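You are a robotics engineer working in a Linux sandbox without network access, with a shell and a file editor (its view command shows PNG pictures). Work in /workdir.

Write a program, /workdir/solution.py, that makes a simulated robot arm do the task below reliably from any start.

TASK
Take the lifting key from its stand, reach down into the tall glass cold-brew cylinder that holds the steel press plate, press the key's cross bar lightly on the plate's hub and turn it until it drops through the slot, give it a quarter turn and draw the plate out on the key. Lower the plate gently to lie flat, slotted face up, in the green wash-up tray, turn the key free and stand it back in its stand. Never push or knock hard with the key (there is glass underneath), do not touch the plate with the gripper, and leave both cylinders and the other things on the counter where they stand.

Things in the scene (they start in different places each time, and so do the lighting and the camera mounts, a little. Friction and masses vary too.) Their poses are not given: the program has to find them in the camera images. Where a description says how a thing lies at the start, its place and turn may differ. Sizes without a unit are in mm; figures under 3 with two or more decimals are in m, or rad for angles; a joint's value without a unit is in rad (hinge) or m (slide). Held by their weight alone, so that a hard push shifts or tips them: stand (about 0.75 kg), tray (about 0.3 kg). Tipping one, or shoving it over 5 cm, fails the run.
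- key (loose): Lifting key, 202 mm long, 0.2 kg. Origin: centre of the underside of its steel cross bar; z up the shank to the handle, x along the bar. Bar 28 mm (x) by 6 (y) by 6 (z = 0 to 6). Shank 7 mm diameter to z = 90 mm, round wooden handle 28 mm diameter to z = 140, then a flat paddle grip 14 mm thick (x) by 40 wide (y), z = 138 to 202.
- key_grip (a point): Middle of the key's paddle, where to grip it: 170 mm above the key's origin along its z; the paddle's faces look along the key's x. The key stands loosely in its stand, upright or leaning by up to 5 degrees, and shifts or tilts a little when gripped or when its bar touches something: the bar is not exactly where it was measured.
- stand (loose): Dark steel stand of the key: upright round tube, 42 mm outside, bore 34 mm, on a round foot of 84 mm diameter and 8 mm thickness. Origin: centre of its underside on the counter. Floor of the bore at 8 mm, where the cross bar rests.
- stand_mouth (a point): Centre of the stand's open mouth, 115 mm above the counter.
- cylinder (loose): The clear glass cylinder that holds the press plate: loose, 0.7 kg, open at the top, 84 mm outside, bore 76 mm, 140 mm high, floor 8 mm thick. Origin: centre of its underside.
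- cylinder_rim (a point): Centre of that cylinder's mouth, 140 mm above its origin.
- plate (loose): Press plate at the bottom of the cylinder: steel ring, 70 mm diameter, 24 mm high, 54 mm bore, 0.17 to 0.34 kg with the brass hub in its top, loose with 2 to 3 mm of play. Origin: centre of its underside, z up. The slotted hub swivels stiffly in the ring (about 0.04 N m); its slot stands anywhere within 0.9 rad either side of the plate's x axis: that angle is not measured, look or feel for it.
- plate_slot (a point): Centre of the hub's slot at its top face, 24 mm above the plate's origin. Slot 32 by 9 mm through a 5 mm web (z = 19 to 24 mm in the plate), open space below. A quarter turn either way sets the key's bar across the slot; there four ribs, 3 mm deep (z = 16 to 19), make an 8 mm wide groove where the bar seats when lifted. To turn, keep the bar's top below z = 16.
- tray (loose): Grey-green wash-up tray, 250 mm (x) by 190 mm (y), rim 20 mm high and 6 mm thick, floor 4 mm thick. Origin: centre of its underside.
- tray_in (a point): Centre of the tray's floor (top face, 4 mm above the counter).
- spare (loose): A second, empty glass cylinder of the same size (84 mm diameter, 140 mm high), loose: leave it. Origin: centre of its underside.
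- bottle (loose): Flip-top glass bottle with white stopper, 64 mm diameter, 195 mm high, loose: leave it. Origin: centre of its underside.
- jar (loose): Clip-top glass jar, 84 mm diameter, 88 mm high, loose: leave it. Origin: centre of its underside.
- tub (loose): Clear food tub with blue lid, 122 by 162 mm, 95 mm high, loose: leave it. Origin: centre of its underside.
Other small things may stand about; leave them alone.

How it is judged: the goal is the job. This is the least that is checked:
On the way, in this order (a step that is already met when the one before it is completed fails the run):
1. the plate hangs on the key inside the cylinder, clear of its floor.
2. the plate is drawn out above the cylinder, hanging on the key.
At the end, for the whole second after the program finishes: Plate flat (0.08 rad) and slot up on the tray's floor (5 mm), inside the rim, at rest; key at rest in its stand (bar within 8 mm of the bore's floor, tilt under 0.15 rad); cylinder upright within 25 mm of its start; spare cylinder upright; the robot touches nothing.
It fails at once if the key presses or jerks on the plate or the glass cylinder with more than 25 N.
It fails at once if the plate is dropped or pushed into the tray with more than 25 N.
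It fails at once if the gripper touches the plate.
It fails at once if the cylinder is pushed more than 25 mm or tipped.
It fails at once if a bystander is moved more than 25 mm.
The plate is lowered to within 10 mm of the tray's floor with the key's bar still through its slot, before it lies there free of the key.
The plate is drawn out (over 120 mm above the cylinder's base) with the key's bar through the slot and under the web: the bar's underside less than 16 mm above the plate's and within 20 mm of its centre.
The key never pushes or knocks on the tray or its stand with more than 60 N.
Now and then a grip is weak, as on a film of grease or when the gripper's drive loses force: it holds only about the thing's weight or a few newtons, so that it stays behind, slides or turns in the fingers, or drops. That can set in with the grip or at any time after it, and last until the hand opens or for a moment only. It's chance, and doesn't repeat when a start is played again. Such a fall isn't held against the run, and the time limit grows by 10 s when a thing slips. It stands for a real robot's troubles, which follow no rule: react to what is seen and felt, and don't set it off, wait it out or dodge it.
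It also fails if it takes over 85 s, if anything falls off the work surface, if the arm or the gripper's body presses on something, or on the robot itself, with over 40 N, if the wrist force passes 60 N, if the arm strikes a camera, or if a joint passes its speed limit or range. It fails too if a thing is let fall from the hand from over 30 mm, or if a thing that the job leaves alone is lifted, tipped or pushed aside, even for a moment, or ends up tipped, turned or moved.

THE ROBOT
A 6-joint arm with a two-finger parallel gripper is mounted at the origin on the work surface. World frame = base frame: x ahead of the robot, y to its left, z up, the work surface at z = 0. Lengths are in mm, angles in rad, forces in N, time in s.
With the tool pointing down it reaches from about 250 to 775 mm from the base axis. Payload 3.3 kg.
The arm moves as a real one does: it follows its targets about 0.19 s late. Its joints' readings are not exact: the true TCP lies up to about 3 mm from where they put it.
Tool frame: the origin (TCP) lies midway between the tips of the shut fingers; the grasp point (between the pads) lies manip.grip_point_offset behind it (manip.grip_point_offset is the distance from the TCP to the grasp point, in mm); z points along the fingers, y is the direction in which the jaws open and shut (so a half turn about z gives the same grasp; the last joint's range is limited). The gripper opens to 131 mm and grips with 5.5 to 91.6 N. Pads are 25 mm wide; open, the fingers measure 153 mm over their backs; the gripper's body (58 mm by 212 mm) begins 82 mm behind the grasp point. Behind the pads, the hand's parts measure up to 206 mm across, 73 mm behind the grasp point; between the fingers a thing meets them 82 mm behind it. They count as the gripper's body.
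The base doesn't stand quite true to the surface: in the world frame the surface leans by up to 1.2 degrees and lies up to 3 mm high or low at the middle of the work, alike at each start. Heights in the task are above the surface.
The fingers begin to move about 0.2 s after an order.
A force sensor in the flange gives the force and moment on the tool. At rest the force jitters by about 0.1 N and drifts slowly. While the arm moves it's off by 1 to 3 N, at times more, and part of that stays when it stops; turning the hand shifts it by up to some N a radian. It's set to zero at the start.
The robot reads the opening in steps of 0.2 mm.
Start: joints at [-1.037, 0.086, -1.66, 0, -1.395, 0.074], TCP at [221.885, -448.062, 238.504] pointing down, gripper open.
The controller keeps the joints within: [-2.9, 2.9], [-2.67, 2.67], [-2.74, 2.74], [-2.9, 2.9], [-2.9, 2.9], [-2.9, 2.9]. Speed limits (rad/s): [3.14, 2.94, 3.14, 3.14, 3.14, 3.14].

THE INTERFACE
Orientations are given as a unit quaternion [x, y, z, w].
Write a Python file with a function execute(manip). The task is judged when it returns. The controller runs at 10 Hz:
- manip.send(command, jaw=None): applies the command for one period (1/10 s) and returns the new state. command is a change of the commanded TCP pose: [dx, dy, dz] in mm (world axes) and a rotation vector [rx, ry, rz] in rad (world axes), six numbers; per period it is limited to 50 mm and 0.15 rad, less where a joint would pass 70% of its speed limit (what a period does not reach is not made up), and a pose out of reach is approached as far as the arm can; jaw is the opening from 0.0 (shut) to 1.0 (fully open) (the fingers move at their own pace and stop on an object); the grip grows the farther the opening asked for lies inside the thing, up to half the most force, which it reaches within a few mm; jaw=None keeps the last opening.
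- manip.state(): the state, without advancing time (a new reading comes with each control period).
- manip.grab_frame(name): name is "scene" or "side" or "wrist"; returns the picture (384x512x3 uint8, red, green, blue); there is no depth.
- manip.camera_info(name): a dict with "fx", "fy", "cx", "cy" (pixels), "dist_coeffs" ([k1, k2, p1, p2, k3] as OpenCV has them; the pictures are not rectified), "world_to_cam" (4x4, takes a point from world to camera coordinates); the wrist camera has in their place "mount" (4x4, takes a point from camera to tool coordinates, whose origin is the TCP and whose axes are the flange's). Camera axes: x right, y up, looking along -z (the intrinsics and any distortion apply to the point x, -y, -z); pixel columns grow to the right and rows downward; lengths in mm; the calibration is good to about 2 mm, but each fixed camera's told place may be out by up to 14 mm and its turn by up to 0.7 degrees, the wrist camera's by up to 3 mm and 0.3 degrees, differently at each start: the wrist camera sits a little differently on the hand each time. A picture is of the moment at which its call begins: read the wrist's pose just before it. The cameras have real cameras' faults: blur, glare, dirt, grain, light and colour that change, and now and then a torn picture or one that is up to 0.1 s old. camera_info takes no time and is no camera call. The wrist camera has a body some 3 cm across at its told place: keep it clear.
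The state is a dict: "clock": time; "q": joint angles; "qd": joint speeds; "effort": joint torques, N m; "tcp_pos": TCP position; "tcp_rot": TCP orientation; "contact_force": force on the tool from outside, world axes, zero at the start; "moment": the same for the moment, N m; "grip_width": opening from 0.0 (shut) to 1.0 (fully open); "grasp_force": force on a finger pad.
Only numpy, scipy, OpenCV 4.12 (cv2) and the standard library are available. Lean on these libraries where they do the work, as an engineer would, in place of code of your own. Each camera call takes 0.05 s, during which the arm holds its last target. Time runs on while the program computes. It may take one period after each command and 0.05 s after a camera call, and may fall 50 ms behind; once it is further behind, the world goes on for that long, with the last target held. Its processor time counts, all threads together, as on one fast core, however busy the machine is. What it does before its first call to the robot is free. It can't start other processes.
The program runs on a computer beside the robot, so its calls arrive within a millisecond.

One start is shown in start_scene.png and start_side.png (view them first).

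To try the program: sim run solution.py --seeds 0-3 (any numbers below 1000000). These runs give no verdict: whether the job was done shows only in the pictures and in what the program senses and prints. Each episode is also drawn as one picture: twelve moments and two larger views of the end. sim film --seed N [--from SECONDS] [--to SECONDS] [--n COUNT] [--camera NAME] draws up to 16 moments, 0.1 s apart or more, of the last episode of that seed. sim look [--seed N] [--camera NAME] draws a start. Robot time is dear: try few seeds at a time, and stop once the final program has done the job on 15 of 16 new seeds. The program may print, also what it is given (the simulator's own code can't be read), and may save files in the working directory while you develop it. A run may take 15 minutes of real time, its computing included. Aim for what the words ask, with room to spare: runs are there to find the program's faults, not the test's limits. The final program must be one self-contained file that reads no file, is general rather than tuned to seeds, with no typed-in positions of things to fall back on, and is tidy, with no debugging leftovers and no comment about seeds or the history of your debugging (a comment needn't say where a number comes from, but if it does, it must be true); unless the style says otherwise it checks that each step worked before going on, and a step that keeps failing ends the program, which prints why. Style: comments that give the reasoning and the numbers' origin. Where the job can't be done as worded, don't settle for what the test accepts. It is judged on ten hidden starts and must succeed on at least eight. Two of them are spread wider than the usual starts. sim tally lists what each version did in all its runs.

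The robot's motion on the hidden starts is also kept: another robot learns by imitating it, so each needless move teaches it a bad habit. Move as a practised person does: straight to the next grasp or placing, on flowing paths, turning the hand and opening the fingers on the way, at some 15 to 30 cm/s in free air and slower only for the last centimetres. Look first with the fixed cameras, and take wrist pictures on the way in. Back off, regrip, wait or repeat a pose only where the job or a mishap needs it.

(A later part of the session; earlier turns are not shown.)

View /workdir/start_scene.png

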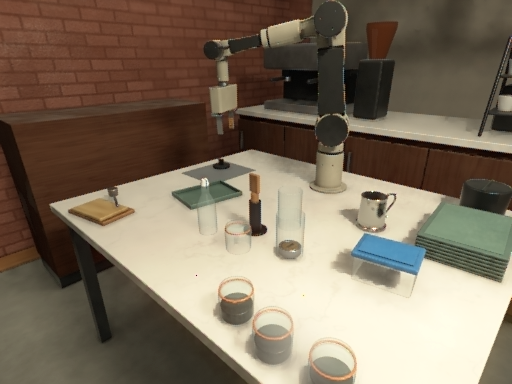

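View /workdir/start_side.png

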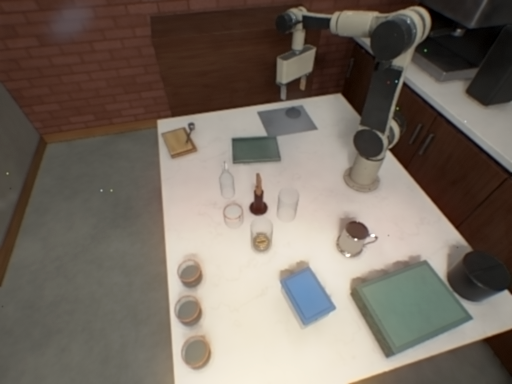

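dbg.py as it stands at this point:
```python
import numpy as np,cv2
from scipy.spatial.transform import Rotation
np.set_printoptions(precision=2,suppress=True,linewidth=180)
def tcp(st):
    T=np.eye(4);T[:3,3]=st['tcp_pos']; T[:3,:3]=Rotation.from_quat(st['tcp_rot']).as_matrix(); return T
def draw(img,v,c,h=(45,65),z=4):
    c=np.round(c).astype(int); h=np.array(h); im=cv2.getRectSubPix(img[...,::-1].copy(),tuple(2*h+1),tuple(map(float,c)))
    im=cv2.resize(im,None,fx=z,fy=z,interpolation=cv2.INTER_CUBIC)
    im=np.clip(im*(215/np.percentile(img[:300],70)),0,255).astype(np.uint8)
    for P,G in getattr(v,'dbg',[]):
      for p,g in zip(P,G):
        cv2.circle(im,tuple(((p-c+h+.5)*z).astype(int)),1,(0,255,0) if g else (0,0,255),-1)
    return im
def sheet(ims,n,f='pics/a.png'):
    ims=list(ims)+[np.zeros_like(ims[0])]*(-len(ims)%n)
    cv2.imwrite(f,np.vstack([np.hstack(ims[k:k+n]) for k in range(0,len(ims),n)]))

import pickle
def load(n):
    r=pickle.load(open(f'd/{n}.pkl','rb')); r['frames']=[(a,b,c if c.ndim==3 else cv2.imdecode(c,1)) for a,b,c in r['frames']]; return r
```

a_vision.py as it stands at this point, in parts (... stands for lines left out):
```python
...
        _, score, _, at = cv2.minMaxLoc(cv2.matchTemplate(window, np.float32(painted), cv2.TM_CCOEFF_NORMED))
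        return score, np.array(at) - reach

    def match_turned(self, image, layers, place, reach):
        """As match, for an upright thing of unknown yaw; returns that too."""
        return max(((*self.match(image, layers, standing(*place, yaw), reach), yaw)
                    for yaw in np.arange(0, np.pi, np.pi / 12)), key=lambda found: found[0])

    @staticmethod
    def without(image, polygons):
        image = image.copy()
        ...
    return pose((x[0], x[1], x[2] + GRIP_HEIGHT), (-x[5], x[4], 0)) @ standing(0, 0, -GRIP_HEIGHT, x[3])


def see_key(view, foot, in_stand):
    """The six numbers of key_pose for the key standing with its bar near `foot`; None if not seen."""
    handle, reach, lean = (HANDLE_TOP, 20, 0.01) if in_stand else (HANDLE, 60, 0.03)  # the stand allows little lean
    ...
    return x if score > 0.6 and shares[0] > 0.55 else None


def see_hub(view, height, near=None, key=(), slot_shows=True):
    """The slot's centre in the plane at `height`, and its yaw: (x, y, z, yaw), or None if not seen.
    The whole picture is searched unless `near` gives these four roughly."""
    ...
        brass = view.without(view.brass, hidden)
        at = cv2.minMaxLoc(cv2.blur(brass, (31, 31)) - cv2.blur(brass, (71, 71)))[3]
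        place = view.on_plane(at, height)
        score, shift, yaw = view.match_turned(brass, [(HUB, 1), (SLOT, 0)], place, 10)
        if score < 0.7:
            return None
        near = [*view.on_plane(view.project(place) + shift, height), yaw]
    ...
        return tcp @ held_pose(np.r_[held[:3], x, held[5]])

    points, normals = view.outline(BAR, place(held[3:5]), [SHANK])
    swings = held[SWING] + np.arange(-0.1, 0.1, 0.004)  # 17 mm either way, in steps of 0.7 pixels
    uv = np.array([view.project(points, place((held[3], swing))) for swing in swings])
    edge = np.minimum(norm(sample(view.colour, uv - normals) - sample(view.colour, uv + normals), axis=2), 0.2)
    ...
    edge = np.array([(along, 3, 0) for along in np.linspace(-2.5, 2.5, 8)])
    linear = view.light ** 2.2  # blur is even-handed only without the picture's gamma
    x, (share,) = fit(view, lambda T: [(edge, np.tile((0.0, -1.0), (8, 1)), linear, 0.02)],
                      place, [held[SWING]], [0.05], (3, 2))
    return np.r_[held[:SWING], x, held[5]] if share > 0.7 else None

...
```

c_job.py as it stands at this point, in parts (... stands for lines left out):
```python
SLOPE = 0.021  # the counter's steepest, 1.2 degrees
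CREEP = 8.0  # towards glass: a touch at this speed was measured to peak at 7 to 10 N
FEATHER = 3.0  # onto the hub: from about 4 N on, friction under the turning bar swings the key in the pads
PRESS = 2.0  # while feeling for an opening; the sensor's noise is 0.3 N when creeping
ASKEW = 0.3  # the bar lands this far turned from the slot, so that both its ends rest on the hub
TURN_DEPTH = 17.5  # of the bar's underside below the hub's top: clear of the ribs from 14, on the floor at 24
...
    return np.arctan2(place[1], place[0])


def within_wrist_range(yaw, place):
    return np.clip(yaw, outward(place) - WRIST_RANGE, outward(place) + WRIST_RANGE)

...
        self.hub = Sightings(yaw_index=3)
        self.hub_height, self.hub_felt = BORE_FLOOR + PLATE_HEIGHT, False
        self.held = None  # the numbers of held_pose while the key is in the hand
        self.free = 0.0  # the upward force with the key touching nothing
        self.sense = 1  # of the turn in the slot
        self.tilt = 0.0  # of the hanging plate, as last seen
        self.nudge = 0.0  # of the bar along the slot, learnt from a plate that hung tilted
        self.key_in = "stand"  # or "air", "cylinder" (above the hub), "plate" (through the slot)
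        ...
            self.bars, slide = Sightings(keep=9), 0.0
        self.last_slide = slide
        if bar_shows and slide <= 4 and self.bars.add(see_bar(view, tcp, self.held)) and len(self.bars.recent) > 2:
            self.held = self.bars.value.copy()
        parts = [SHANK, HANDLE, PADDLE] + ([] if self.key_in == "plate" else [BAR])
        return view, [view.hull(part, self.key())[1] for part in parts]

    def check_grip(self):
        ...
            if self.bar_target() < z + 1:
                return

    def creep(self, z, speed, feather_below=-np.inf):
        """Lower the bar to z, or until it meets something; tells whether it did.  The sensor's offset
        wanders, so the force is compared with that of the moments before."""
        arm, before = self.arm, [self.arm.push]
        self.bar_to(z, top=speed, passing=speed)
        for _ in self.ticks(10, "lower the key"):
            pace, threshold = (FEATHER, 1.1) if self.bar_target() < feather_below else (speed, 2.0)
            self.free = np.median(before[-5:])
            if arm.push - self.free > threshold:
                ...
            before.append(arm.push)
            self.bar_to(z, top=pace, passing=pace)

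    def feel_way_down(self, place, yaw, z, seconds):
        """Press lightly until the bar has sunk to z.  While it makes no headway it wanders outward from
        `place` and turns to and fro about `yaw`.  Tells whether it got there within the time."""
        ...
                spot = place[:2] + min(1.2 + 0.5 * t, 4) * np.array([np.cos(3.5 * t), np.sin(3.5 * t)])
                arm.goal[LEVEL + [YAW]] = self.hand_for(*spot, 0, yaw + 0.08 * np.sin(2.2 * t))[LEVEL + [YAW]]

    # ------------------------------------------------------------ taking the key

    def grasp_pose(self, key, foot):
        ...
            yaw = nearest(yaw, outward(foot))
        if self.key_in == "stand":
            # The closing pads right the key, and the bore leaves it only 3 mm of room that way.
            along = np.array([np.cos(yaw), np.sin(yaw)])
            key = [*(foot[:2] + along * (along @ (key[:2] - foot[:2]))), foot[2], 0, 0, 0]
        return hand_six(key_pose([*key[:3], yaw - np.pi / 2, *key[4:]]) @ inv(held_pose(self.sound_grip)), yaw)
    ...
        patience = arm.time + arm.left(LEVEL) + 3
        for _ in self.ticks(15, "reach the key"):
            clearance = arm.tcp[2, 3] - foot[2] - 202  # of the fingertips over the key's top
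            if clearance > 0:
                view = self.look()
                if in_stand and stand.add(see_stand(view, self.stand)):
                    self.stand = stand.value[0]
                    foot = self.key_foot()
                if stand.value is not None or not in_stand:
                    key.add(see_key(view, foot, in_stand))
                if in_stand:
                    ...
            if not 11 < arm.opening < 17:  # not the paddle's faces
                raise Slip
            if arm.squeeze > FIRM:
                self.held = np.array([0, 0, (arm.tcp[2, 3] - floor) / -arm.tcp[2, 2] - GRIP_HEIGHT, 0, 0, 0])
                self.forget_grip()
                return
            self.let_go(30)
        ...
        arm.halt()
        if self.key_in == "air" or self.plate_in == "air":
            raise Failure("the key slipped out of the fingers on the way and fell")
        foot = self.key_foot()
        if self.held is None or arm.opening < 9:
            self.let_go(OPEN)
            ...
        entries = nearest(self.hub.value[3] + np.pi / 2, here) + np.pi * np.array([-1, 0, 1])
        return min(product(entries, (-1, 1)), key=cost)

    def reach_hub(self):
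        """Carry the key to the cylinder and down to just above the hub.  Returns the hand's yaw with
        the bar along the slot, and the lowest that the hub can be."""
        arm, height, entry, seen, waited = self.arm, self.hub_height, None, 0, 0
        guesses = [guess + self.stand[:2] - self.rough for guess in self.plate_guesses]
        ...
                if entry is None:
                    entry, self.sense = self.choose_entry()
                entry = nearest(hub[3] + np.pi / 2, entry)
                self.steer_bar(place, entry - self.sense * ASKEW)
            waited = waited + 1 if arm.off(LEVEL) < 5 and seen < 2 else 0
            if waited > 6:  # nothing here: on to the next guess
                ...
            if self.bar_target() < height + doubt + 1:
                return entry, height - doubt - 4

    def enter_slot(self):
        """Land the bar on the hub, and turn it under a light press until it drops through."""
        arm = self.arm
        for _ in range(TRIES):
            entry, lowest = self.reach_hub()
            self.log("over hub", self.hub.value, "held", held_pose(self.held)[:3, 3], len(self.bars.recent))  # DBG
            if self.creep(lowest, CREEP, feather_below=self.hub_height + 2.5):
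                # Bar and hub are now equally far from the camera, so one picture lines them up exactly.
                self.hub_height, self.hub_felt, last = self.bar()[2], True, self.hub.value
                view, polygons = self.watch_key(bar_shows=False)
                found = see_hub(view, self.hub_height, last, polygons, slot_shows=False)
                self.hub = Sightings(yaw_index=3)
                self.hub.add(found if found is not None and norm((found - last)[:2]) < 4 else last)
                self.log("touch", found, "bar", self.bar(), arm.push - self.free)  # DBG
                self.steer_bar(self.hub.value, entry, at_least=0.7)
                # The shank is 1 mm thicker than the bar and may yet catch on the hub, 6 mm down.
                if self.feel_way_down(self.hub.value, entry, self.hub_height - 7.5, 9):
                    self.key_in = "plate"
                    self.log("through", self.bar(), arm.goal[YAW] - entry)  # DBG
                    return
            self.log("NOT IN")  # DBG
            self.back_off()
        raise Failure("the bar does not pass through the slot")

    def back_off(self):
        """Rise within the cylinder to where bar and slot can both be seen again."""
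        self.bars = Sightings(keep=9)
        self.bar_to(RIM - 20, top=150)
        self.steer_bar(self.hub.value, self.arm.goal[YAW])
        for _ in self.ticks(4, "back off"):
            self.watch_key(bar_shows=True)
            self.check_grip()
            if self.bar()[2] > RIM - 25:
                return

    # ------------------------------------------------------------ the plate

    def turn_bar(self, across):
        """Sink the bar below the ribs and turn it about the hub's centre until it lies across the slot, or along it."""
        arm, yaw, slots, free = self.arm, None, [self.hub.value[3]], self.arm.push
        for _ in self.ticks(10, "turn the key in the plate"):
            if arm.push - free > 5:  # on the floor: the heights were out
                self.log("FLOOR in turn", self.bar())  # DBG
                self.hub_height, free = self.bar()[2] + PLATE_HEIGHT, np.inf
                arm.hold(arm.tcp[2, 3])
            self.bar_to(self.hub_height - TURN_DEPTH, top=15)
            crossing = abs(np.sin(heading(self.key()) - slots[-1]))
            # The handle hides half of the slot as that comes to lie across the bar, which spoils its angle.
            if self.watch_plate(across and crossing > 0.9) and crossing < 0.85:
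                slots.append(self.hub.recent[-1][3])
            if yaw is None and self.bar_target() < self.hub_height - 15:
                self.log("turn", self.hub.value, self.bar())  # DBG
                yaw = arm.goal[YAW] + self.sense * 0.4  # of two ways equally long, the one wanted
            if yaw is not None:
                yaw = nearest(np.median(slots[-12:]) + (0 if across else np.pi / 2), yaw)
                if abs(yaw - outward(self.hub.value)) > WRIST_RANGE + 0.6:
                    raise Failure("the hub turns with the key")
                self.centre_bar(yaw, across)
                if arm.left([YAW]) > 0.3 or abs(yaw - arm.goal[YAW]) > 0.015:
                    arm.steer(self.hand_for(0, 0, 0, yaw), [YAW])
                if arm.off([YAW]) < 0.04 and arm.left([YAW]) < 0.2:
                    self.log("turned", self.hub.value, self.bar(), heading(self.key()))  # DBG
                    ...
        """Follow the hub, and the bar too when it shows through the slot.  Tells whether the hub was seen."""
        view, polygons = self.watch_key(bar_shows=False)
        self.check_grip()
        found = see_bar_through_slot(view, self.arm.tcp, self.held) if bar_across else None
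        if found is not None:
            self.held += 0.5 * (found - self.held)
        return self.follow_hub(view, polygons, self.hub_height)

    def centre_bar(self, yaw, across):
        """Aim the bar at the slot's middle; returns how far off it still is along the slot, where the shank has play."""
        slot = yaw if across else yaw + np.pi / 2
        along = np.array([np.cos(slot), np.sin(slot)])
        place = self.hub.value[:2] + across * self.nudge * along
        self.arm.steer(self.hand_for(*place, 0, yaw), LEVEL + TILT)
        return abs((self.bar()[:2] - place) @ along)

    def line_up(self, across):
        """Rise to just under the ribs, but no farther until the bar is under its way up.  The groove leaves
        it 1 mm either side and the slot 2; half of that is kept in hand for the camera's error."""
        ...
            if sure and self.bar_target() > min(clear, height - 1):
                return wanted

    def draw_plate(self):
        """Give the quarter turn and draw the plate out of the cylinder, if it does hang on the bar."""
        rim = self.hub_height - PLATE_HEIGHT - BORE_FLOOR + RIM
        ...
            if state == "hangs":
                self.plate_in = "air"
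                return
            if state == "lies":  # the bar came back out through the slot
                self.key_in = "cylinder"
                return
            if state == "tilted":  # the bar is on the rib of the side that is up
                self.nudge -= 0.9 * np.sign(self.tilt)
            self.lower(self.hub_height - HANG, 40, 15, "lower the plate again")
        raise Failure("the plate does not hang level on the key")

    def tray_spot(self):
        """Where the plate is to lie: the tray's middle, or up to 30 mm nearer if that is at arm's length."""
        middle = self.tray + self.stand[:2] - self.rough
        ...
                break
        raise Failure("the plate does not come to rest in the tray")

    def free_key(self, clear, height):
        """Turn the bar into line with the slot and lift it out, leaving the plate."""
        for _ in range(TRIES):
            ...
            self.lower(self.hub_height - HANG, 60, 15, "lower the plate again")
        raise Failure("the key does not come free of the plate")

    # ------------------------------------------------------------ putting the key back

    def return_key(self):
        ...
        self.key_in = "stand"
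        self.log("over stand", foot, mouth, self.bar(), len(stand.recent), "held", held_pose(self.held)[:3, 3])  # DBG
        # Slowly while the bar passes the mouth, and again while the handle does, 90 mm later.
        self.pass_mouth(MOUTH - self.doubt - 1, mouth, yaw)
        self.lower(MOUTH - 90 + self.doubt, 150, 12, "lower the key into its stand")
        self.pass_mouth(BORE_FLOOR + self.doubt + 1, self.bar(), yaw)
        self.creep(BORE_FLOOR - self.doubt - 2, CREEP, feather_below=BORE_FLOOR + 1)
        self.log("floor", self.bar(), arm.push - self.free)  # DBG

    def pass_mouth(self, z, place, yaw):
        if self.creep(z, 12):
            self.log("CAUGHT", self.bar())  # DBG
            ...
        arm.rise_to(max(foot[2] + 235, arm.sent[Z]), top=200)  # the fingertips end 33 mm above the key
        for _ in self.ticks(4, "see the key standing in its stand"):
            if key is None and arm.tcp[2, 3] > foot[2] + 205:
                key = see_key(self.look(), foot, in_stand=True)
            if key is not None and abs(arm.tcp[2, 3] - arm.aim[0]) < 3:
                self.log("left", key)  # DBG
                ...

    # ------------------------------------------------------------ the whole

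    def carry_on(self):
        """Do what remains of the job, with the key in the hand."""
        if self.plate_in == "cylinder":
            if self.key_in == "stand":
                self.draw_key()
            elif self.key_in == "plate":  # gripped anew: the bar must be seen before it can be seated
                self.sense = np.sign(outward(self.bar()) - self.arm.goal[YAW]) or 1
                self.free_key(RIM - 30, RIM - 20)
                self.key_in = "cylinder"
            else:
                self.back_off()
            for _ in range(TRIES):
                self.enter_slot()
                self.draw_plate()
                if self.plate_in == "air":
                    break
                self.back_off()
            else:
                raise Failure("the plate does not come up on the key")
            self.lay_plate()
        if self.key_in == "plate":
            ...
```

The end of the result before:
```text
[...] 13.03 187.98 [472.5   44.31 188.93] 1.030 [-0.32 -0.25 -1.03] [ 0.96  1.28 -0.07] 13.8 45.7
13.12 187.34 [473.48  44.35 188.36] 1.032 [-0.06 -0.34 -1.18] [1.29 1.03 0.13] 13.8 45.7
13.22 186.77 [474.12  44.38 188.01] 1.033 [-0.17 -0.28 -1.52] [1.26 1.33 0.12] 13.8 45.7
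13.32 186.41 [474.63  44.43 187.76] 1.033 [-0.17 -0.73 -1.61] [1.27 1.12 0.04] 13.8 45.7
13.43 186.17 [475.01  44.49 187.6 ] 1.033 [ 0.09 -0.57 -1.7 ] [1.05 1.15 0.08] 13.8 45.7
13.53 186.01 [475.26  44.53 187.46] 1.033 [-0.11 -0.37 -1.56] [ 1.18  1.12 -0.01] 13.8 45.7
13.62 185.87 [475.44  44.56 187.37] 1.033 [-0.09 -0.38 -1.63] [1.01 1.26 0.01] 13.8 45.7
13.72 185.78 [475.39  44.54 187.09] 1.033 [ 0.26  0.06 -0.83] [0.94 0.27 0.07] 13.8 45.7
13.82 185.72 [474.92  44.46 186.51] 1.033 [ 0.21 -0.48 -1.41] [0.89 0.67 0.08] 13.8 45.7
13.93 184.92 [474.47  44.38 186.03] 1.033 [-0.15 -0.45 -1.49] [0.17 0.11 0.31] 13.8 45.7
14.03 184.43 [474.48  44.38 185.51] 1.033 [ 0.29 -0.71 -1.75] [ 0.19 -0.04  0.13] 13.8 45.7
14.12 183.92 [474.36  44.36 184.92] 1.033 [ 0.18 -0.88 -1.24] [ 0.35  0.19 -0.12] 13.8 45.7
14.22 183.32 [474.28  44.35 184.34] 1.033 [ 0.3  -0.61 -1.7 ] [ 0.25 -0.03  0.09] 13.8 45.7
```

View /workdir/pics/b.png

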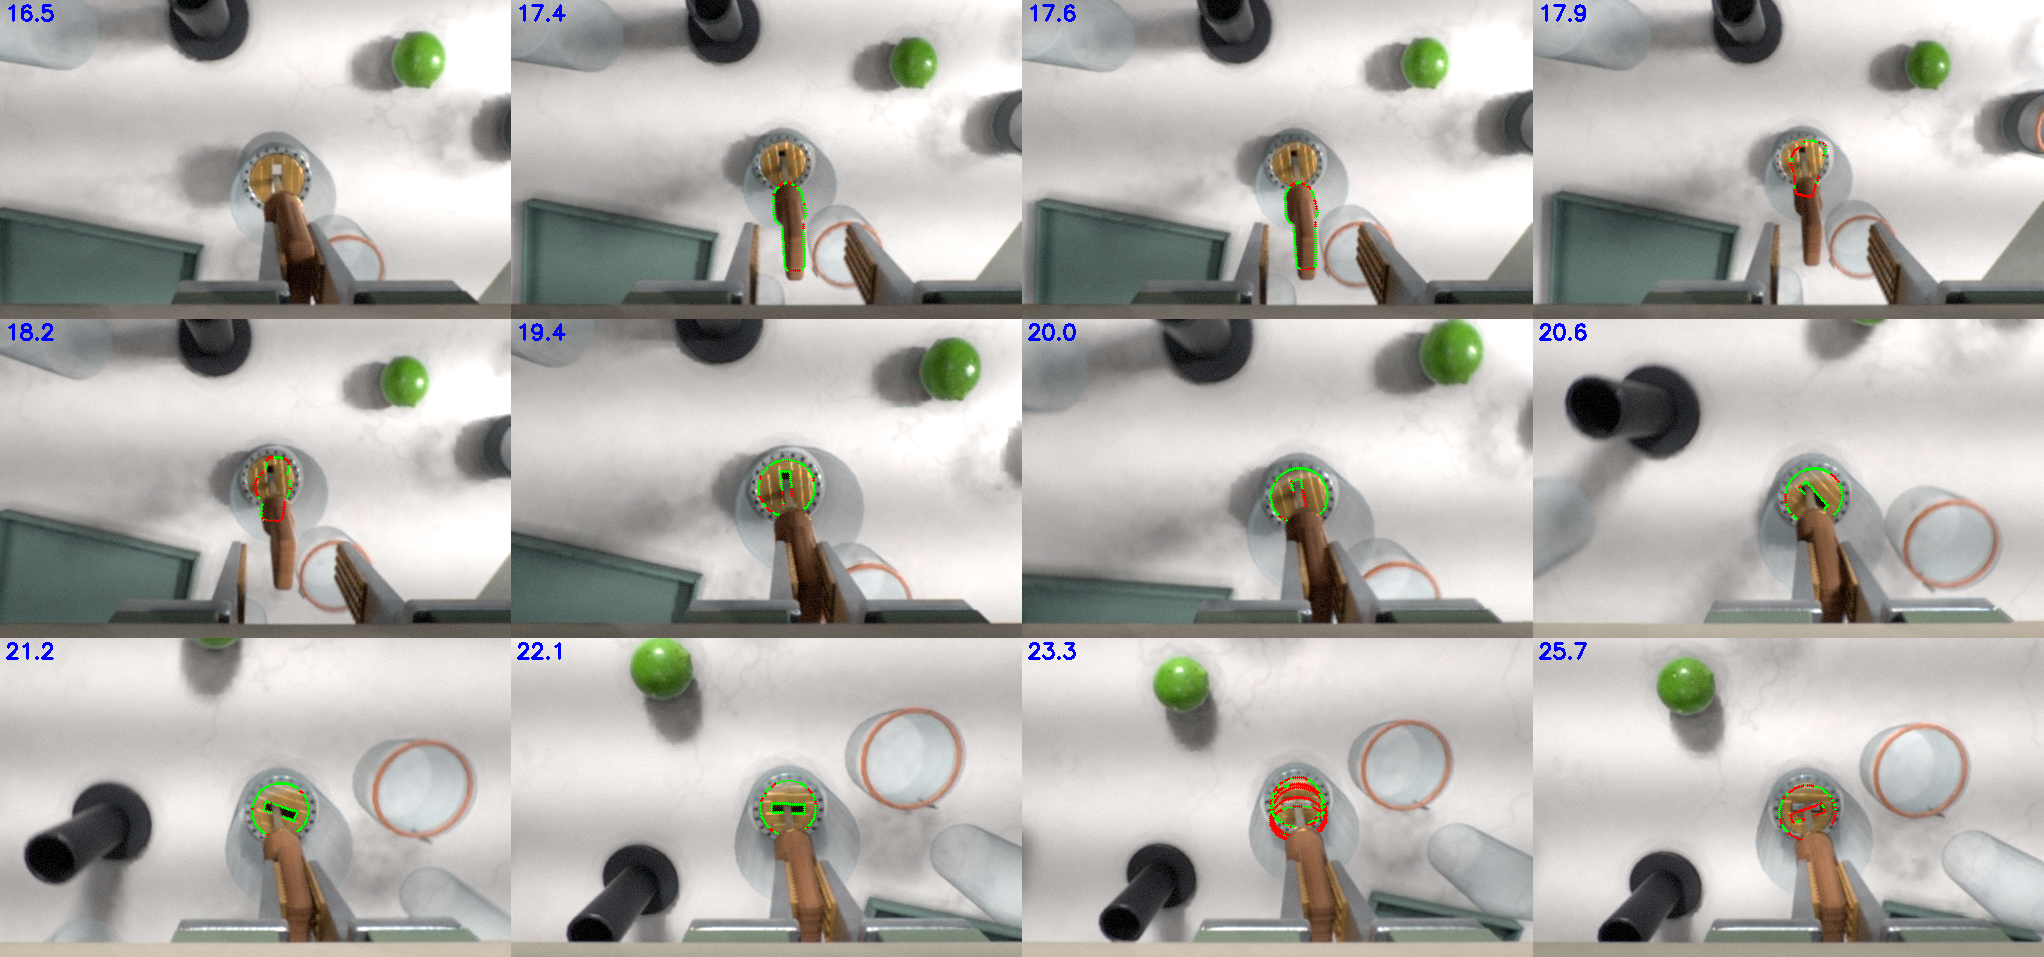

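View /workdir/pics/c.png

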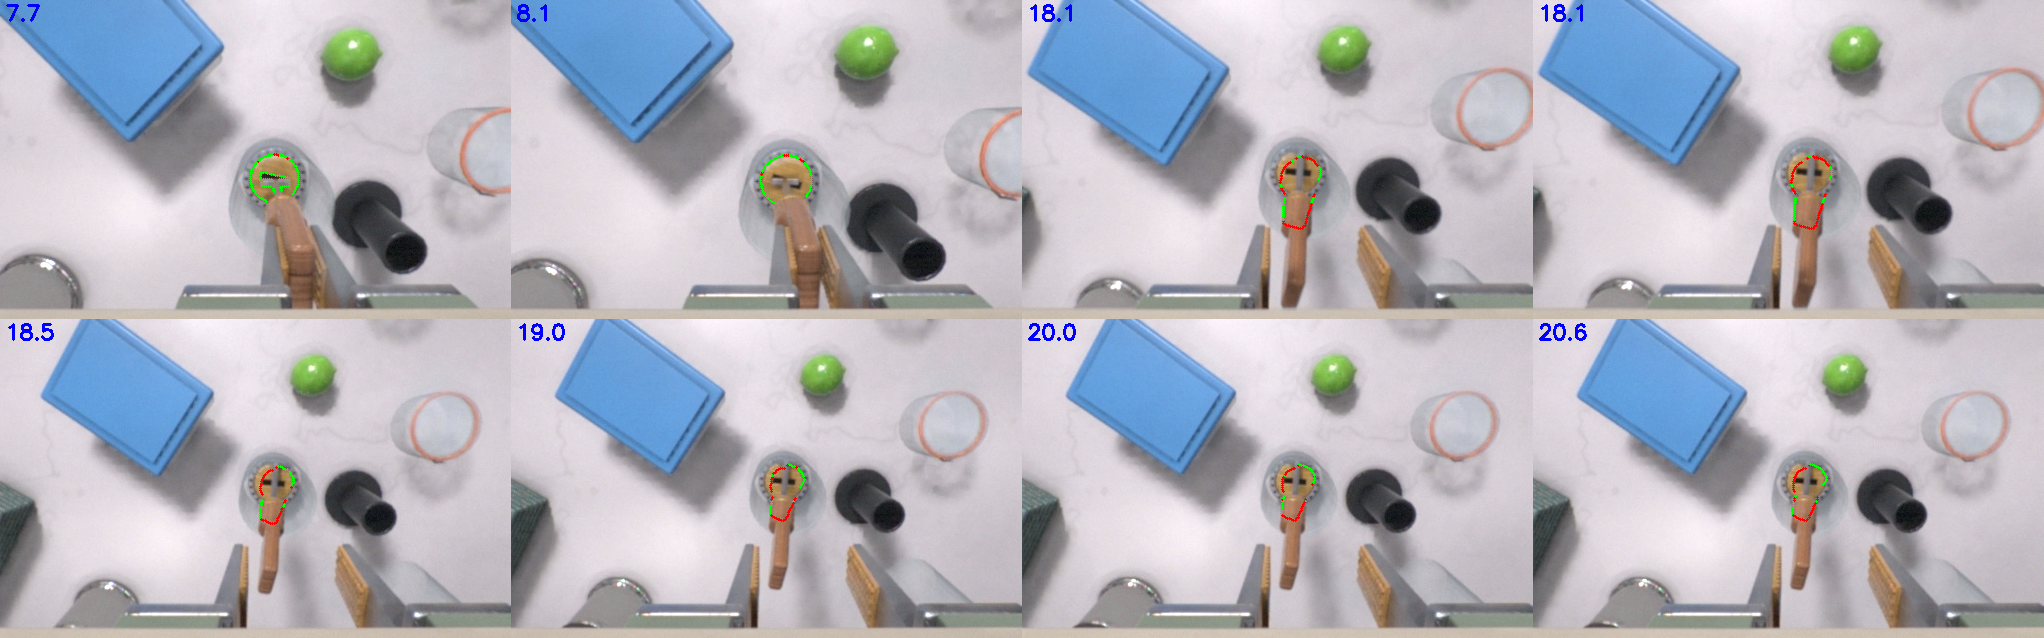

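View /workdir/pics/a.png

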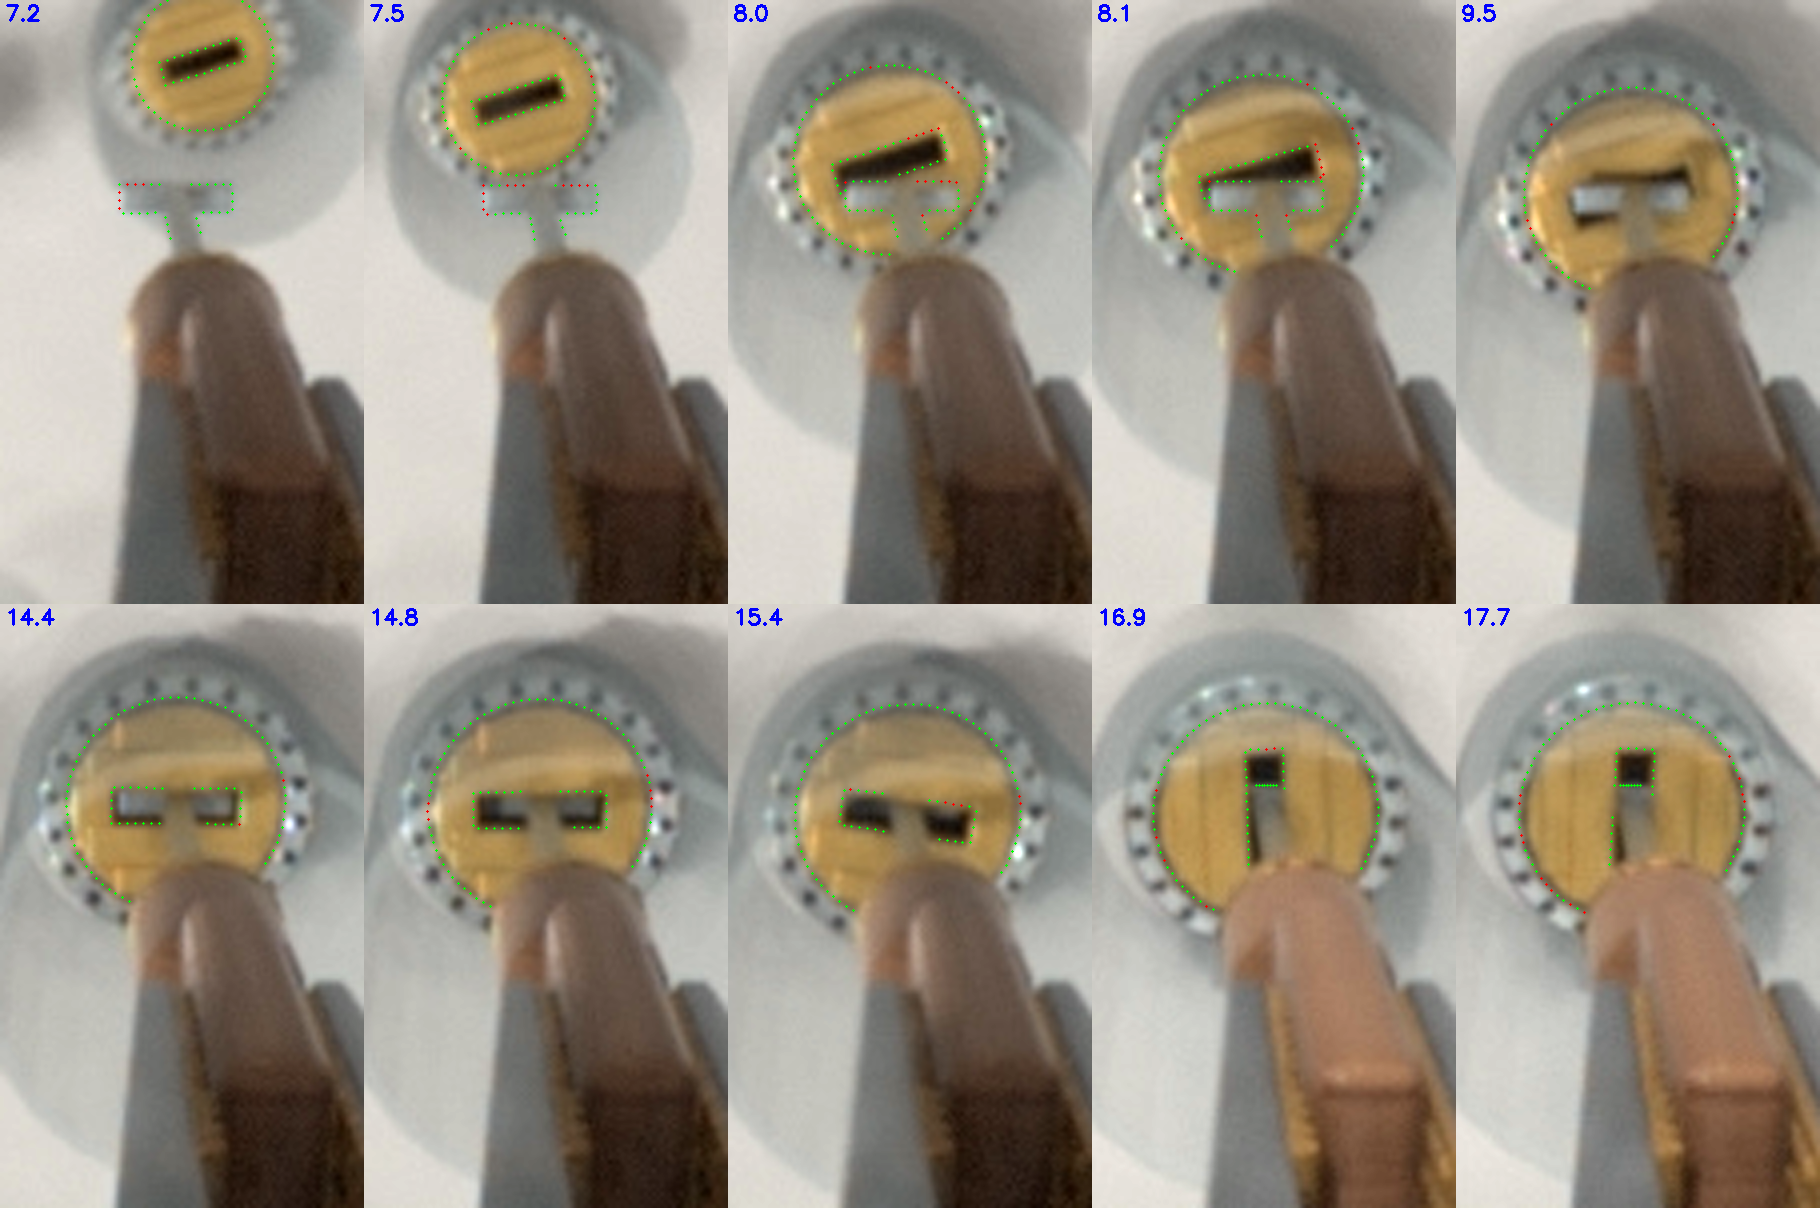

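```bash
cd /workdir; python3 - <<'E'
def edit(f):
    global s,fn
    fn=f; s=open(f).read()
def save(): open(fn,'w').write(s)
def rep(a,b):
    global s
    assert a in s,a
    s=s.replace(a,b)
def between(a,b,new):
    global s
    i=s.index(a); j=s.index(b,i); s=s[:i]+new+s[j:]
edit('a_vision.py')
between('def see_key(','def see_hub(','''def see_key(view, foot, yaw=None):
    """The six numbers of key_pose for the key standing with its bar near `foot`; None if not seen.
    In its stand it is nearly upright at any yaw.  Let go elsewhere at a known `yaw`, it may lean any way."""
    if yaw is None:
        handle, reach = HANDLE_TOP, 20
        tries = [(0, 0, yaw) for yaw in np.arange(0, np.pi, np.pi / 12)]
    else:
        handle, reach = HANDLE, 14
        tries = [(x, y, yaw + turn) for x, y in product(range(-40, 41, 20), repeat=2) for turn in (-0.2, 0.2)]

    def leaning(x, y, yaw):
        return np.array([foot[0] + x, foot[1] + y, foot[2], yaw, x / GRIP_HEIGHT, y / GRIP_HEIGHT])

    def contours(T):
        return [(*view.outline(PADDLE, T, [handle]), view.wood, 0.05),
                (*view.outline(handle, T, [PADDLE]), view.wood, 0.05)]

    if not view.shows(foot + (0, 0, GRIP_HEIGHT), 40):
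        return None
    red = view.without(np.maximum(view.warm - np.maximum(1.5 * view.brass - 0.2, 0), 0), view.hidden)
    score, shift, best = max(((*view.match(red, [(PADDLE, 1), (handle, 1)], key_pose(leaning(*t)), reach), t)
                              for t in tries), key=lambda found: found[0])
    grip = foot + (*best[:2], GRIP_HEIGHT)
    moved = view.on_plane(view.project(grip) + shift, grip[2]) - foot
    x, shares = fit(view, contours, key_pose, leaning(*moved[:2], best[2]), (10, 10, 1, 0.5, 0.01, 0.01), (6, 4, 2.5))
    return leaning(*(x[:2] - foot[:2]), x[3]) if score > 0.6 and shares[0] > 0.55 else None


''')
between('''    def match_turned''','''    @staticmethod''','')
rep('''        score, shift, yaw = view.match_turned(brass, [(HUB, 1), (SLOT, 0)], place, 10)
''','''        score, shift, yaw = max(((*view.match(brass, [(HUB, 1), (SLOT, 0)], standing(*place, yaw), 10), yaw)
                                 for yaw in np.arange(0, np.pi, np.pi / 12)), key=lambda found: found[0])
''')
rep("np.arange(-0.1, 0.1, 0.004)  # 17 mm","np.arange(-0.15, 0.15, 0.004)  # 25 mm")
rep("[held[SWING]], [0.05], (3, 2))","[held[SWING]], [0.05], (5, 2))")
save()
edit('c_job.py')
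rep("def creep(self, z, speed, feather_below=-np.inf):","def creep(self, z, speed, feather_below=-np.inf, touch=2.0):")
rep("else (speed, 2.0)","else (speed, touch)")
between('    def feel_way_down','    # ------------------------------------------------------------ taking','')
rep("see_key(view, foot, in_stand)","see_key(view, foot, None if in_stand else self.key_yaw)")
rep("see_key(self.look(), foot, in_stand=True)","see_key(self.look(), foot)")
rep("            if clearance > 0:\n","            if clearance > (0 if in_stand else 40):  # a leaning key may be behind the hand until then\n")
rep('''        foot = self.key_foot()
        if self.held is None''','''        foot, self.key_yaw = self.key_foot(), arm.goal[YAW] - np.pi / 2
        if self.held is None''')
rep('''                self.held = np.array([0, 0, (arm.tcp[2, 3] - floor) / -arm.tcp[2, 2] - GRIP_HEIGHT, 0, 0, 0])
''','''                depth = (arm.tcp[2, 3] - floor) / -arm.tcp[2, 2] - GRIP_HEIGHT
                self.held = np.array([0, 0, depth, self.skew, 0, 0])
''')
rep('''            self.held = self.bars.value.copy()
''','''            self.held = self.bars.value.copy()
            self.skew = self.held[3]
''')
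rep('''        self.free = 0.0''','''        self.skew = 0.0  # the key's apparent tilt across the pads: the camera's error, so alike for every grip
        self.free = 0.0''')
rep('''    def reach_hub(self):
        """Carry the key to the cylinder and down to just above the hub.  Returns the hand's yaw with
        the bar along the slot, and the lowest that the hub can be."""''','''    def reach_hub(self, askew, aside):
        """Carry the key to the cylinder and down to just above the hub, the bar turned `askew` from the slot and
        `aside` of it.  Returns the hand's yaw with the bar along the slot, and the lowest that the hub can be."""''')
rep("self.steer_bar(place, entry - self.sense * ASKEW)","self.steer_bar(place + aside * direction(entry), entry - self.sense * askew)")
rep('''def within_wrist_range''','''def direction(yaw):
    return np.array([np.cos(yaw), np.sin(yaw)])


def within_wrist_range''')
rep("along = np.array([np.cos(yaw), np.sin(yaw)])","along = direction(yaw)")
between('    def enter_slot','    # ------------------------------------------------------------ the plate','''    def enter_slot(self):
        """Land the bar on the hub, and turn it under a light press until it drops through.  Friction may swing
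        the key off the slot meanwhile.  The hub's height being known by then, further tries come down in line."""
        arm = self.arm
        for askew, aside in [(ASKEW, 0), (0, 0), (0, 1.2), (0, -1.2), (ASKEW, 0)]:
            entry, lowest = self.reach_hub(askew, aside)
            self.log("over hub", self.hub.value, "held", held_pose(self.held)[:3, 3], len(self.bars.recent))  # DBG
            landed = self.creep(lowest if askew else self.hub_height - 1, CREEP, feather_below=self.hub_height + 2.5)
            self.check_grip()
            if landed and askew:
                # Bar and hub are now equally far from the camera, so one picture lines them up exactly.
                self.hub_height, self.hub_felt, last = self.bar()[2], True, self.hub.value
                view, polygons = self.watch_key(bar_shows=False)
                found = see_hub(view, self.hub_height, last, polygons, slot_shows=False)
                self.hub = Sightings(yaw_index=3)
                self.hub.add(found if found is not None and norm((found - last)[:2]) < 4 else last)
                self.log("touch", found, "bar", self.bar(), arm.push - self.free)  # DBG
                self.steer_bar(self.hub.value, entry, at_least=0.7)
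            if landed == bool(askew) and self.press_through():
                self.key_in = "plate"
                self.log("through", self.bar())  # DBG
                return
            self.log("NOT IN", self.bar(), arm.push - self.free)  # DBG
            self.back_off()
        raise Failure("the bar does not pass through the slot")

    def press_through(self):
        """Press lightly, through any turn under way, until the bar is 7.5 mm down in the slot: the shank,
        which is 1 mm thicker and could still catch on the hub, has then entered too.  False if it stalls."""
        arm, touched, level, since = self.arm, self.arm.tcp[2, 3], np.inf, 0.0
        for _ in self.ticks(12, "press the bar through the slot"):
            self.check_grip()
            force, z = arm.push - self.free, self.bar()[2]
            if z < self.hub_height - 7.5 and force < PRESS:
                return True
            if arm.left([YAW]) > 0 or z < level - 0.7:
                level, since = z, arm.time
            if arm.time > since + (0.6 if force > PRESS else 2):
                return False
            if arm.left([YAW]) > 0.25:
                # While the wrist turns, the other joints' friction gives way and they press some 8 N harder.
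                arm.hold(touched + 0.7)
            else:
                # The joints stick for a second after any reversal and then jump.  So the target leads the hand
                # by a little at most, which gives 6 mm/s when free, and draws back only from a hard push.
                arm.hold(arm.tcp[2, 3] - (np.clip(1.1 * (PRESS - force), 0, 1.6) if force < 9 else -0.7))

    def back_off(self):
        """Rise to where the bar shows against the brass with the slot in view beside it, and see the bar afresh."""
        self.bars = Sightings(keep=9)
        self.bar_to(self.hub_height + 40, top=100)
        for _ in self.ticks(4, "back off"):
            self.watch_key(bar_shows=self.bar()[2] > self.hub_height + 20)
            self.check_grip()
            if self.bar()[2] > self.hub_height + 10:
                self.steer_bar(self.hub.value, self.arm.goal[YAW])
            if self.bar()[2] > self.hub_height + 38 and self.arm.left(LEVEL) < 0.35:
                return

''')
rep("PRESS = 2.0  # while feeling for an opening;","PRESS = 2.0  # on the hub;")
rep('''        arm, yaw, slots, free = self.arm, None, [self.hub.value[3]], self.arm.push
''','''        arm, yaw, slots, free = self.arm, None, [self.hub.value[3]], self.arm.push
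        self.pivot = self.bar()[:2]
''')
rep("if self.watch_plate(across and crossing > 0.9) and crossing < 0.85:",'if self.watch_plate(crossing > 0.9) and crossing < 0.85:')
rep("if yaw is None and self.bar_target() < self.hub_height - 15:","if yaw is None and abs(self.bar_target() - self.hub_height + TURN_DEPTH) < 2.5:")
rep('''        found = see_bar_through_slot(view, self.arm.tcp, self.held) if bar_across else None
        if found is not None:
            self.held += 0.5 * (found - self.held)
''','''        if bar_across and self.plate_in == "cylinder":
            found = see_bar_through_slot(view, self.arm.tcp, self.held)
            if found is not None:
                self.held += 0.5 * (found - self.held)
''')
between('    def centre_bar','    def line_up','''    def centre_bar(self, yaw, across):
        """Aim the bar at the middle of the slot's length, and return how far off it still is.  Across the
        slot the shank centres the plate by itself, and to chase the hub that way would only shove it along."""
        along = direction(yaw if across else yaw + np.pi / 2)
        place = self.pivot + along * ((self.hub.value[:2] - self.pivot) @ along + across * self.nudge)
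        self.arm.steer(self.hand_for(*place, 0, yaw), LEVEL + TILT)
        return abs((self.bar()[:2] - place) @ along)

''')
rep('''        self.tilt = 0.0''','''        self.pivot = None  # where the bar was when its turn began
        self.tilt = 0.0''')
rep('''            if state == "lies":  # the bar came back out through the slot
                self.key_in = "cylinder"
                return
            if state == "tilted":  # the bar is on the rib of the side that is up
                self.nudge -= 0.9 * np.sign(self.tilt)
            self.lower(self.hub_height - HANG, 40, 15, "lower the plate again")
''','''            if state == "tilted":  # the bar is on the rib of the side that is up
                self.nudge -= 0.9 * np.sign(self.tilt)
            if state == "lies" or not self.lower_again():  # the bar came back out through the slot
                self.key_in = "cylinder"
                return
''')
rep('''    def draw_plate(self):''','''    def lower_again(self):
        """Put back a plate that has come up wrongly.  False if the bar lands on the hub instead, being out of the slot."""
        self.lower(self.hub_height + self.doubt, 80, CREEP, "lower the plate again")
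        return not self.creep(self.hub_height - HANG - 2, CREEP, touch=4.5)  # more than the plate's 3.3 N

    def draw_plate(self):''')
between('    def free_key','    # ------------------------------------------------------------ putting','''    def free_key(self):
        """Turn the bar into line with the slot and lift it out, leaving the plate."""
        for _ in range(TRIES):
            self.turn_bar(across=False)
            self.line_up(across=False)
            if self.lift("lies", 90, self.cruise_height(0, self.bar(), self.stand), CRUISE) == "lies":
                self.key_in = "air"
                return
            self.log("PLATE CAME ALONG")  # DBG
            if not self.lower_again():
                raise Failure("the key is free, but the plate is not seen lying flat where it was put")
        raise Failure("the key does not come free of the plate")

''')
rep('''        self.pass_mouth(MOUTH - self.doubt - 1, mouth, yaw)
''','''        self.pass_mouth(MOUTH - self.doubt - 1)
''')
rep("self.pass_mouth(BORE_FLOOR + self.doubt + 1, self.bar(), yaw)","self.pass_mouth(BORE_FLOOR + self.doubt + 1)")
between('    def pass_mouth','    def leave','''    def pass_mouth(self, z):
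        """Creep down to z.  If the key catches on the mouth, hop to places around; the bore leaves 3 mm all round."""
        arm, place, yaw = self.arm, self.bar()[:2], self.arm.goal[YAW]
        for radius, angle in product((3, 5.5), yaw + np.pi * np.array([0, 1, 0.5, 1.5])):
            if not self.creep(z, 12):
                return
            self.log("CAUGHT", self.bar())  # DBG
            caught = self.bar()[2]
            self.bar_to(caught + 4)
            for _ in self.ticks(4, "lift the key off the mouth"):
                if self.bar()[2] > caught + 1:
                    self.steer_bar(place + radius * direction(angle), yaw)
                    if arm.off(LEVEL) < 1.2:
                        break
        raise Failure("the key does not go into its stand")

''')
between('    def carry_on','    def run','''    def carry_on(self):
        """Do what remains of the job, with the key in the hand."""
        if self.key_in == "stand":
            self.draw_key()
        for _ in range(TRIES):
            if self.plate_in == "cylinder":
                if self.key_in == "cylinder":
                    self.back_off()
                if self.key_in != "plate":
                    self.enter_slot()
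                self.draw_plate()
        if self.plate_in == "cylinder":
            raise Failure("the plate does not come up on the key")
        if self.plate_in == "air":
            self.lay_plate()
        self.free_key()
        self.return_key()

''')
rep('''        foot, self.key_yaw =''','''        self.sense = np.sign(outward(arm.goal) - arm.goal[YAW]) or 1
        foot, self.key_yaw =''')
save()
E
cat > t15.py <<'E'
from a_vision import *
from dbg import *
import time
ims=[]
for f,t0,t1,foot,yaw in(('k12',17.5,18.3,[626.2,113.5,9.3],.48),('k14',18.3,19.2,[555,244,33],2.1)):
    r=load(f); I=r['info']['wrist']; mt=calibrate_mount(r['frames'][0][2],I)
    for n,s,im in r['frames']:
        if n=='wrist' and t0<s['clock']<t1:
            v=wrist_view(im,I,tcp(s)@mt); t=time.time(); K=see_key(v,np.array(foot),yaw); print(f,s['tcp_pos'],K,'%.3f'%(time.time()-t)); ims.append(draw(im,v,(275,220),(45,85),3))
sheet(ims,6)
E
python3 t15.py
```

View /workdir/pics/a.png

```text
k12 [625.82 112.91 253.02] [632.85  98.46   9.3    0.6    0.04  -0.09] 0.097
k12 [626.64 113.11 268.1 ] [633.37  97.81   9.3    0.56   0.04  -0.09] 0.060
k12 [629.01 111.23 272.23] [640.03  88.46   9.3    0.53   0.08  -0.15] 0.071
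k12 [631.89 101.96 259.41] None 0.089
k12 [636.1   96.34 238.86] None 0.098
k12 [635.63  95.07 215.34] None 0.102
k14 [554.76 248.26 300.52] None 0.099
k14 [554.48 248.09 311.88] None 0.105
k14 [554.21 247.59 316.97] [531.99 239.68  33.     2.15  -0.14  -0.03] 0.099
k14 [554.17 247.31 318.54] [532.22 239.81  33.     2.16  -0.13  -0.02] 0.096
k14 [554.14 247.25 318.94] [532.05 239.81  33.     2.18  -0.14  -0.02] 0.100
k14 [554.19 247.26 319.15] [532.1  239.73  33.     2.17  -0.13  -0.03] 0.099
```

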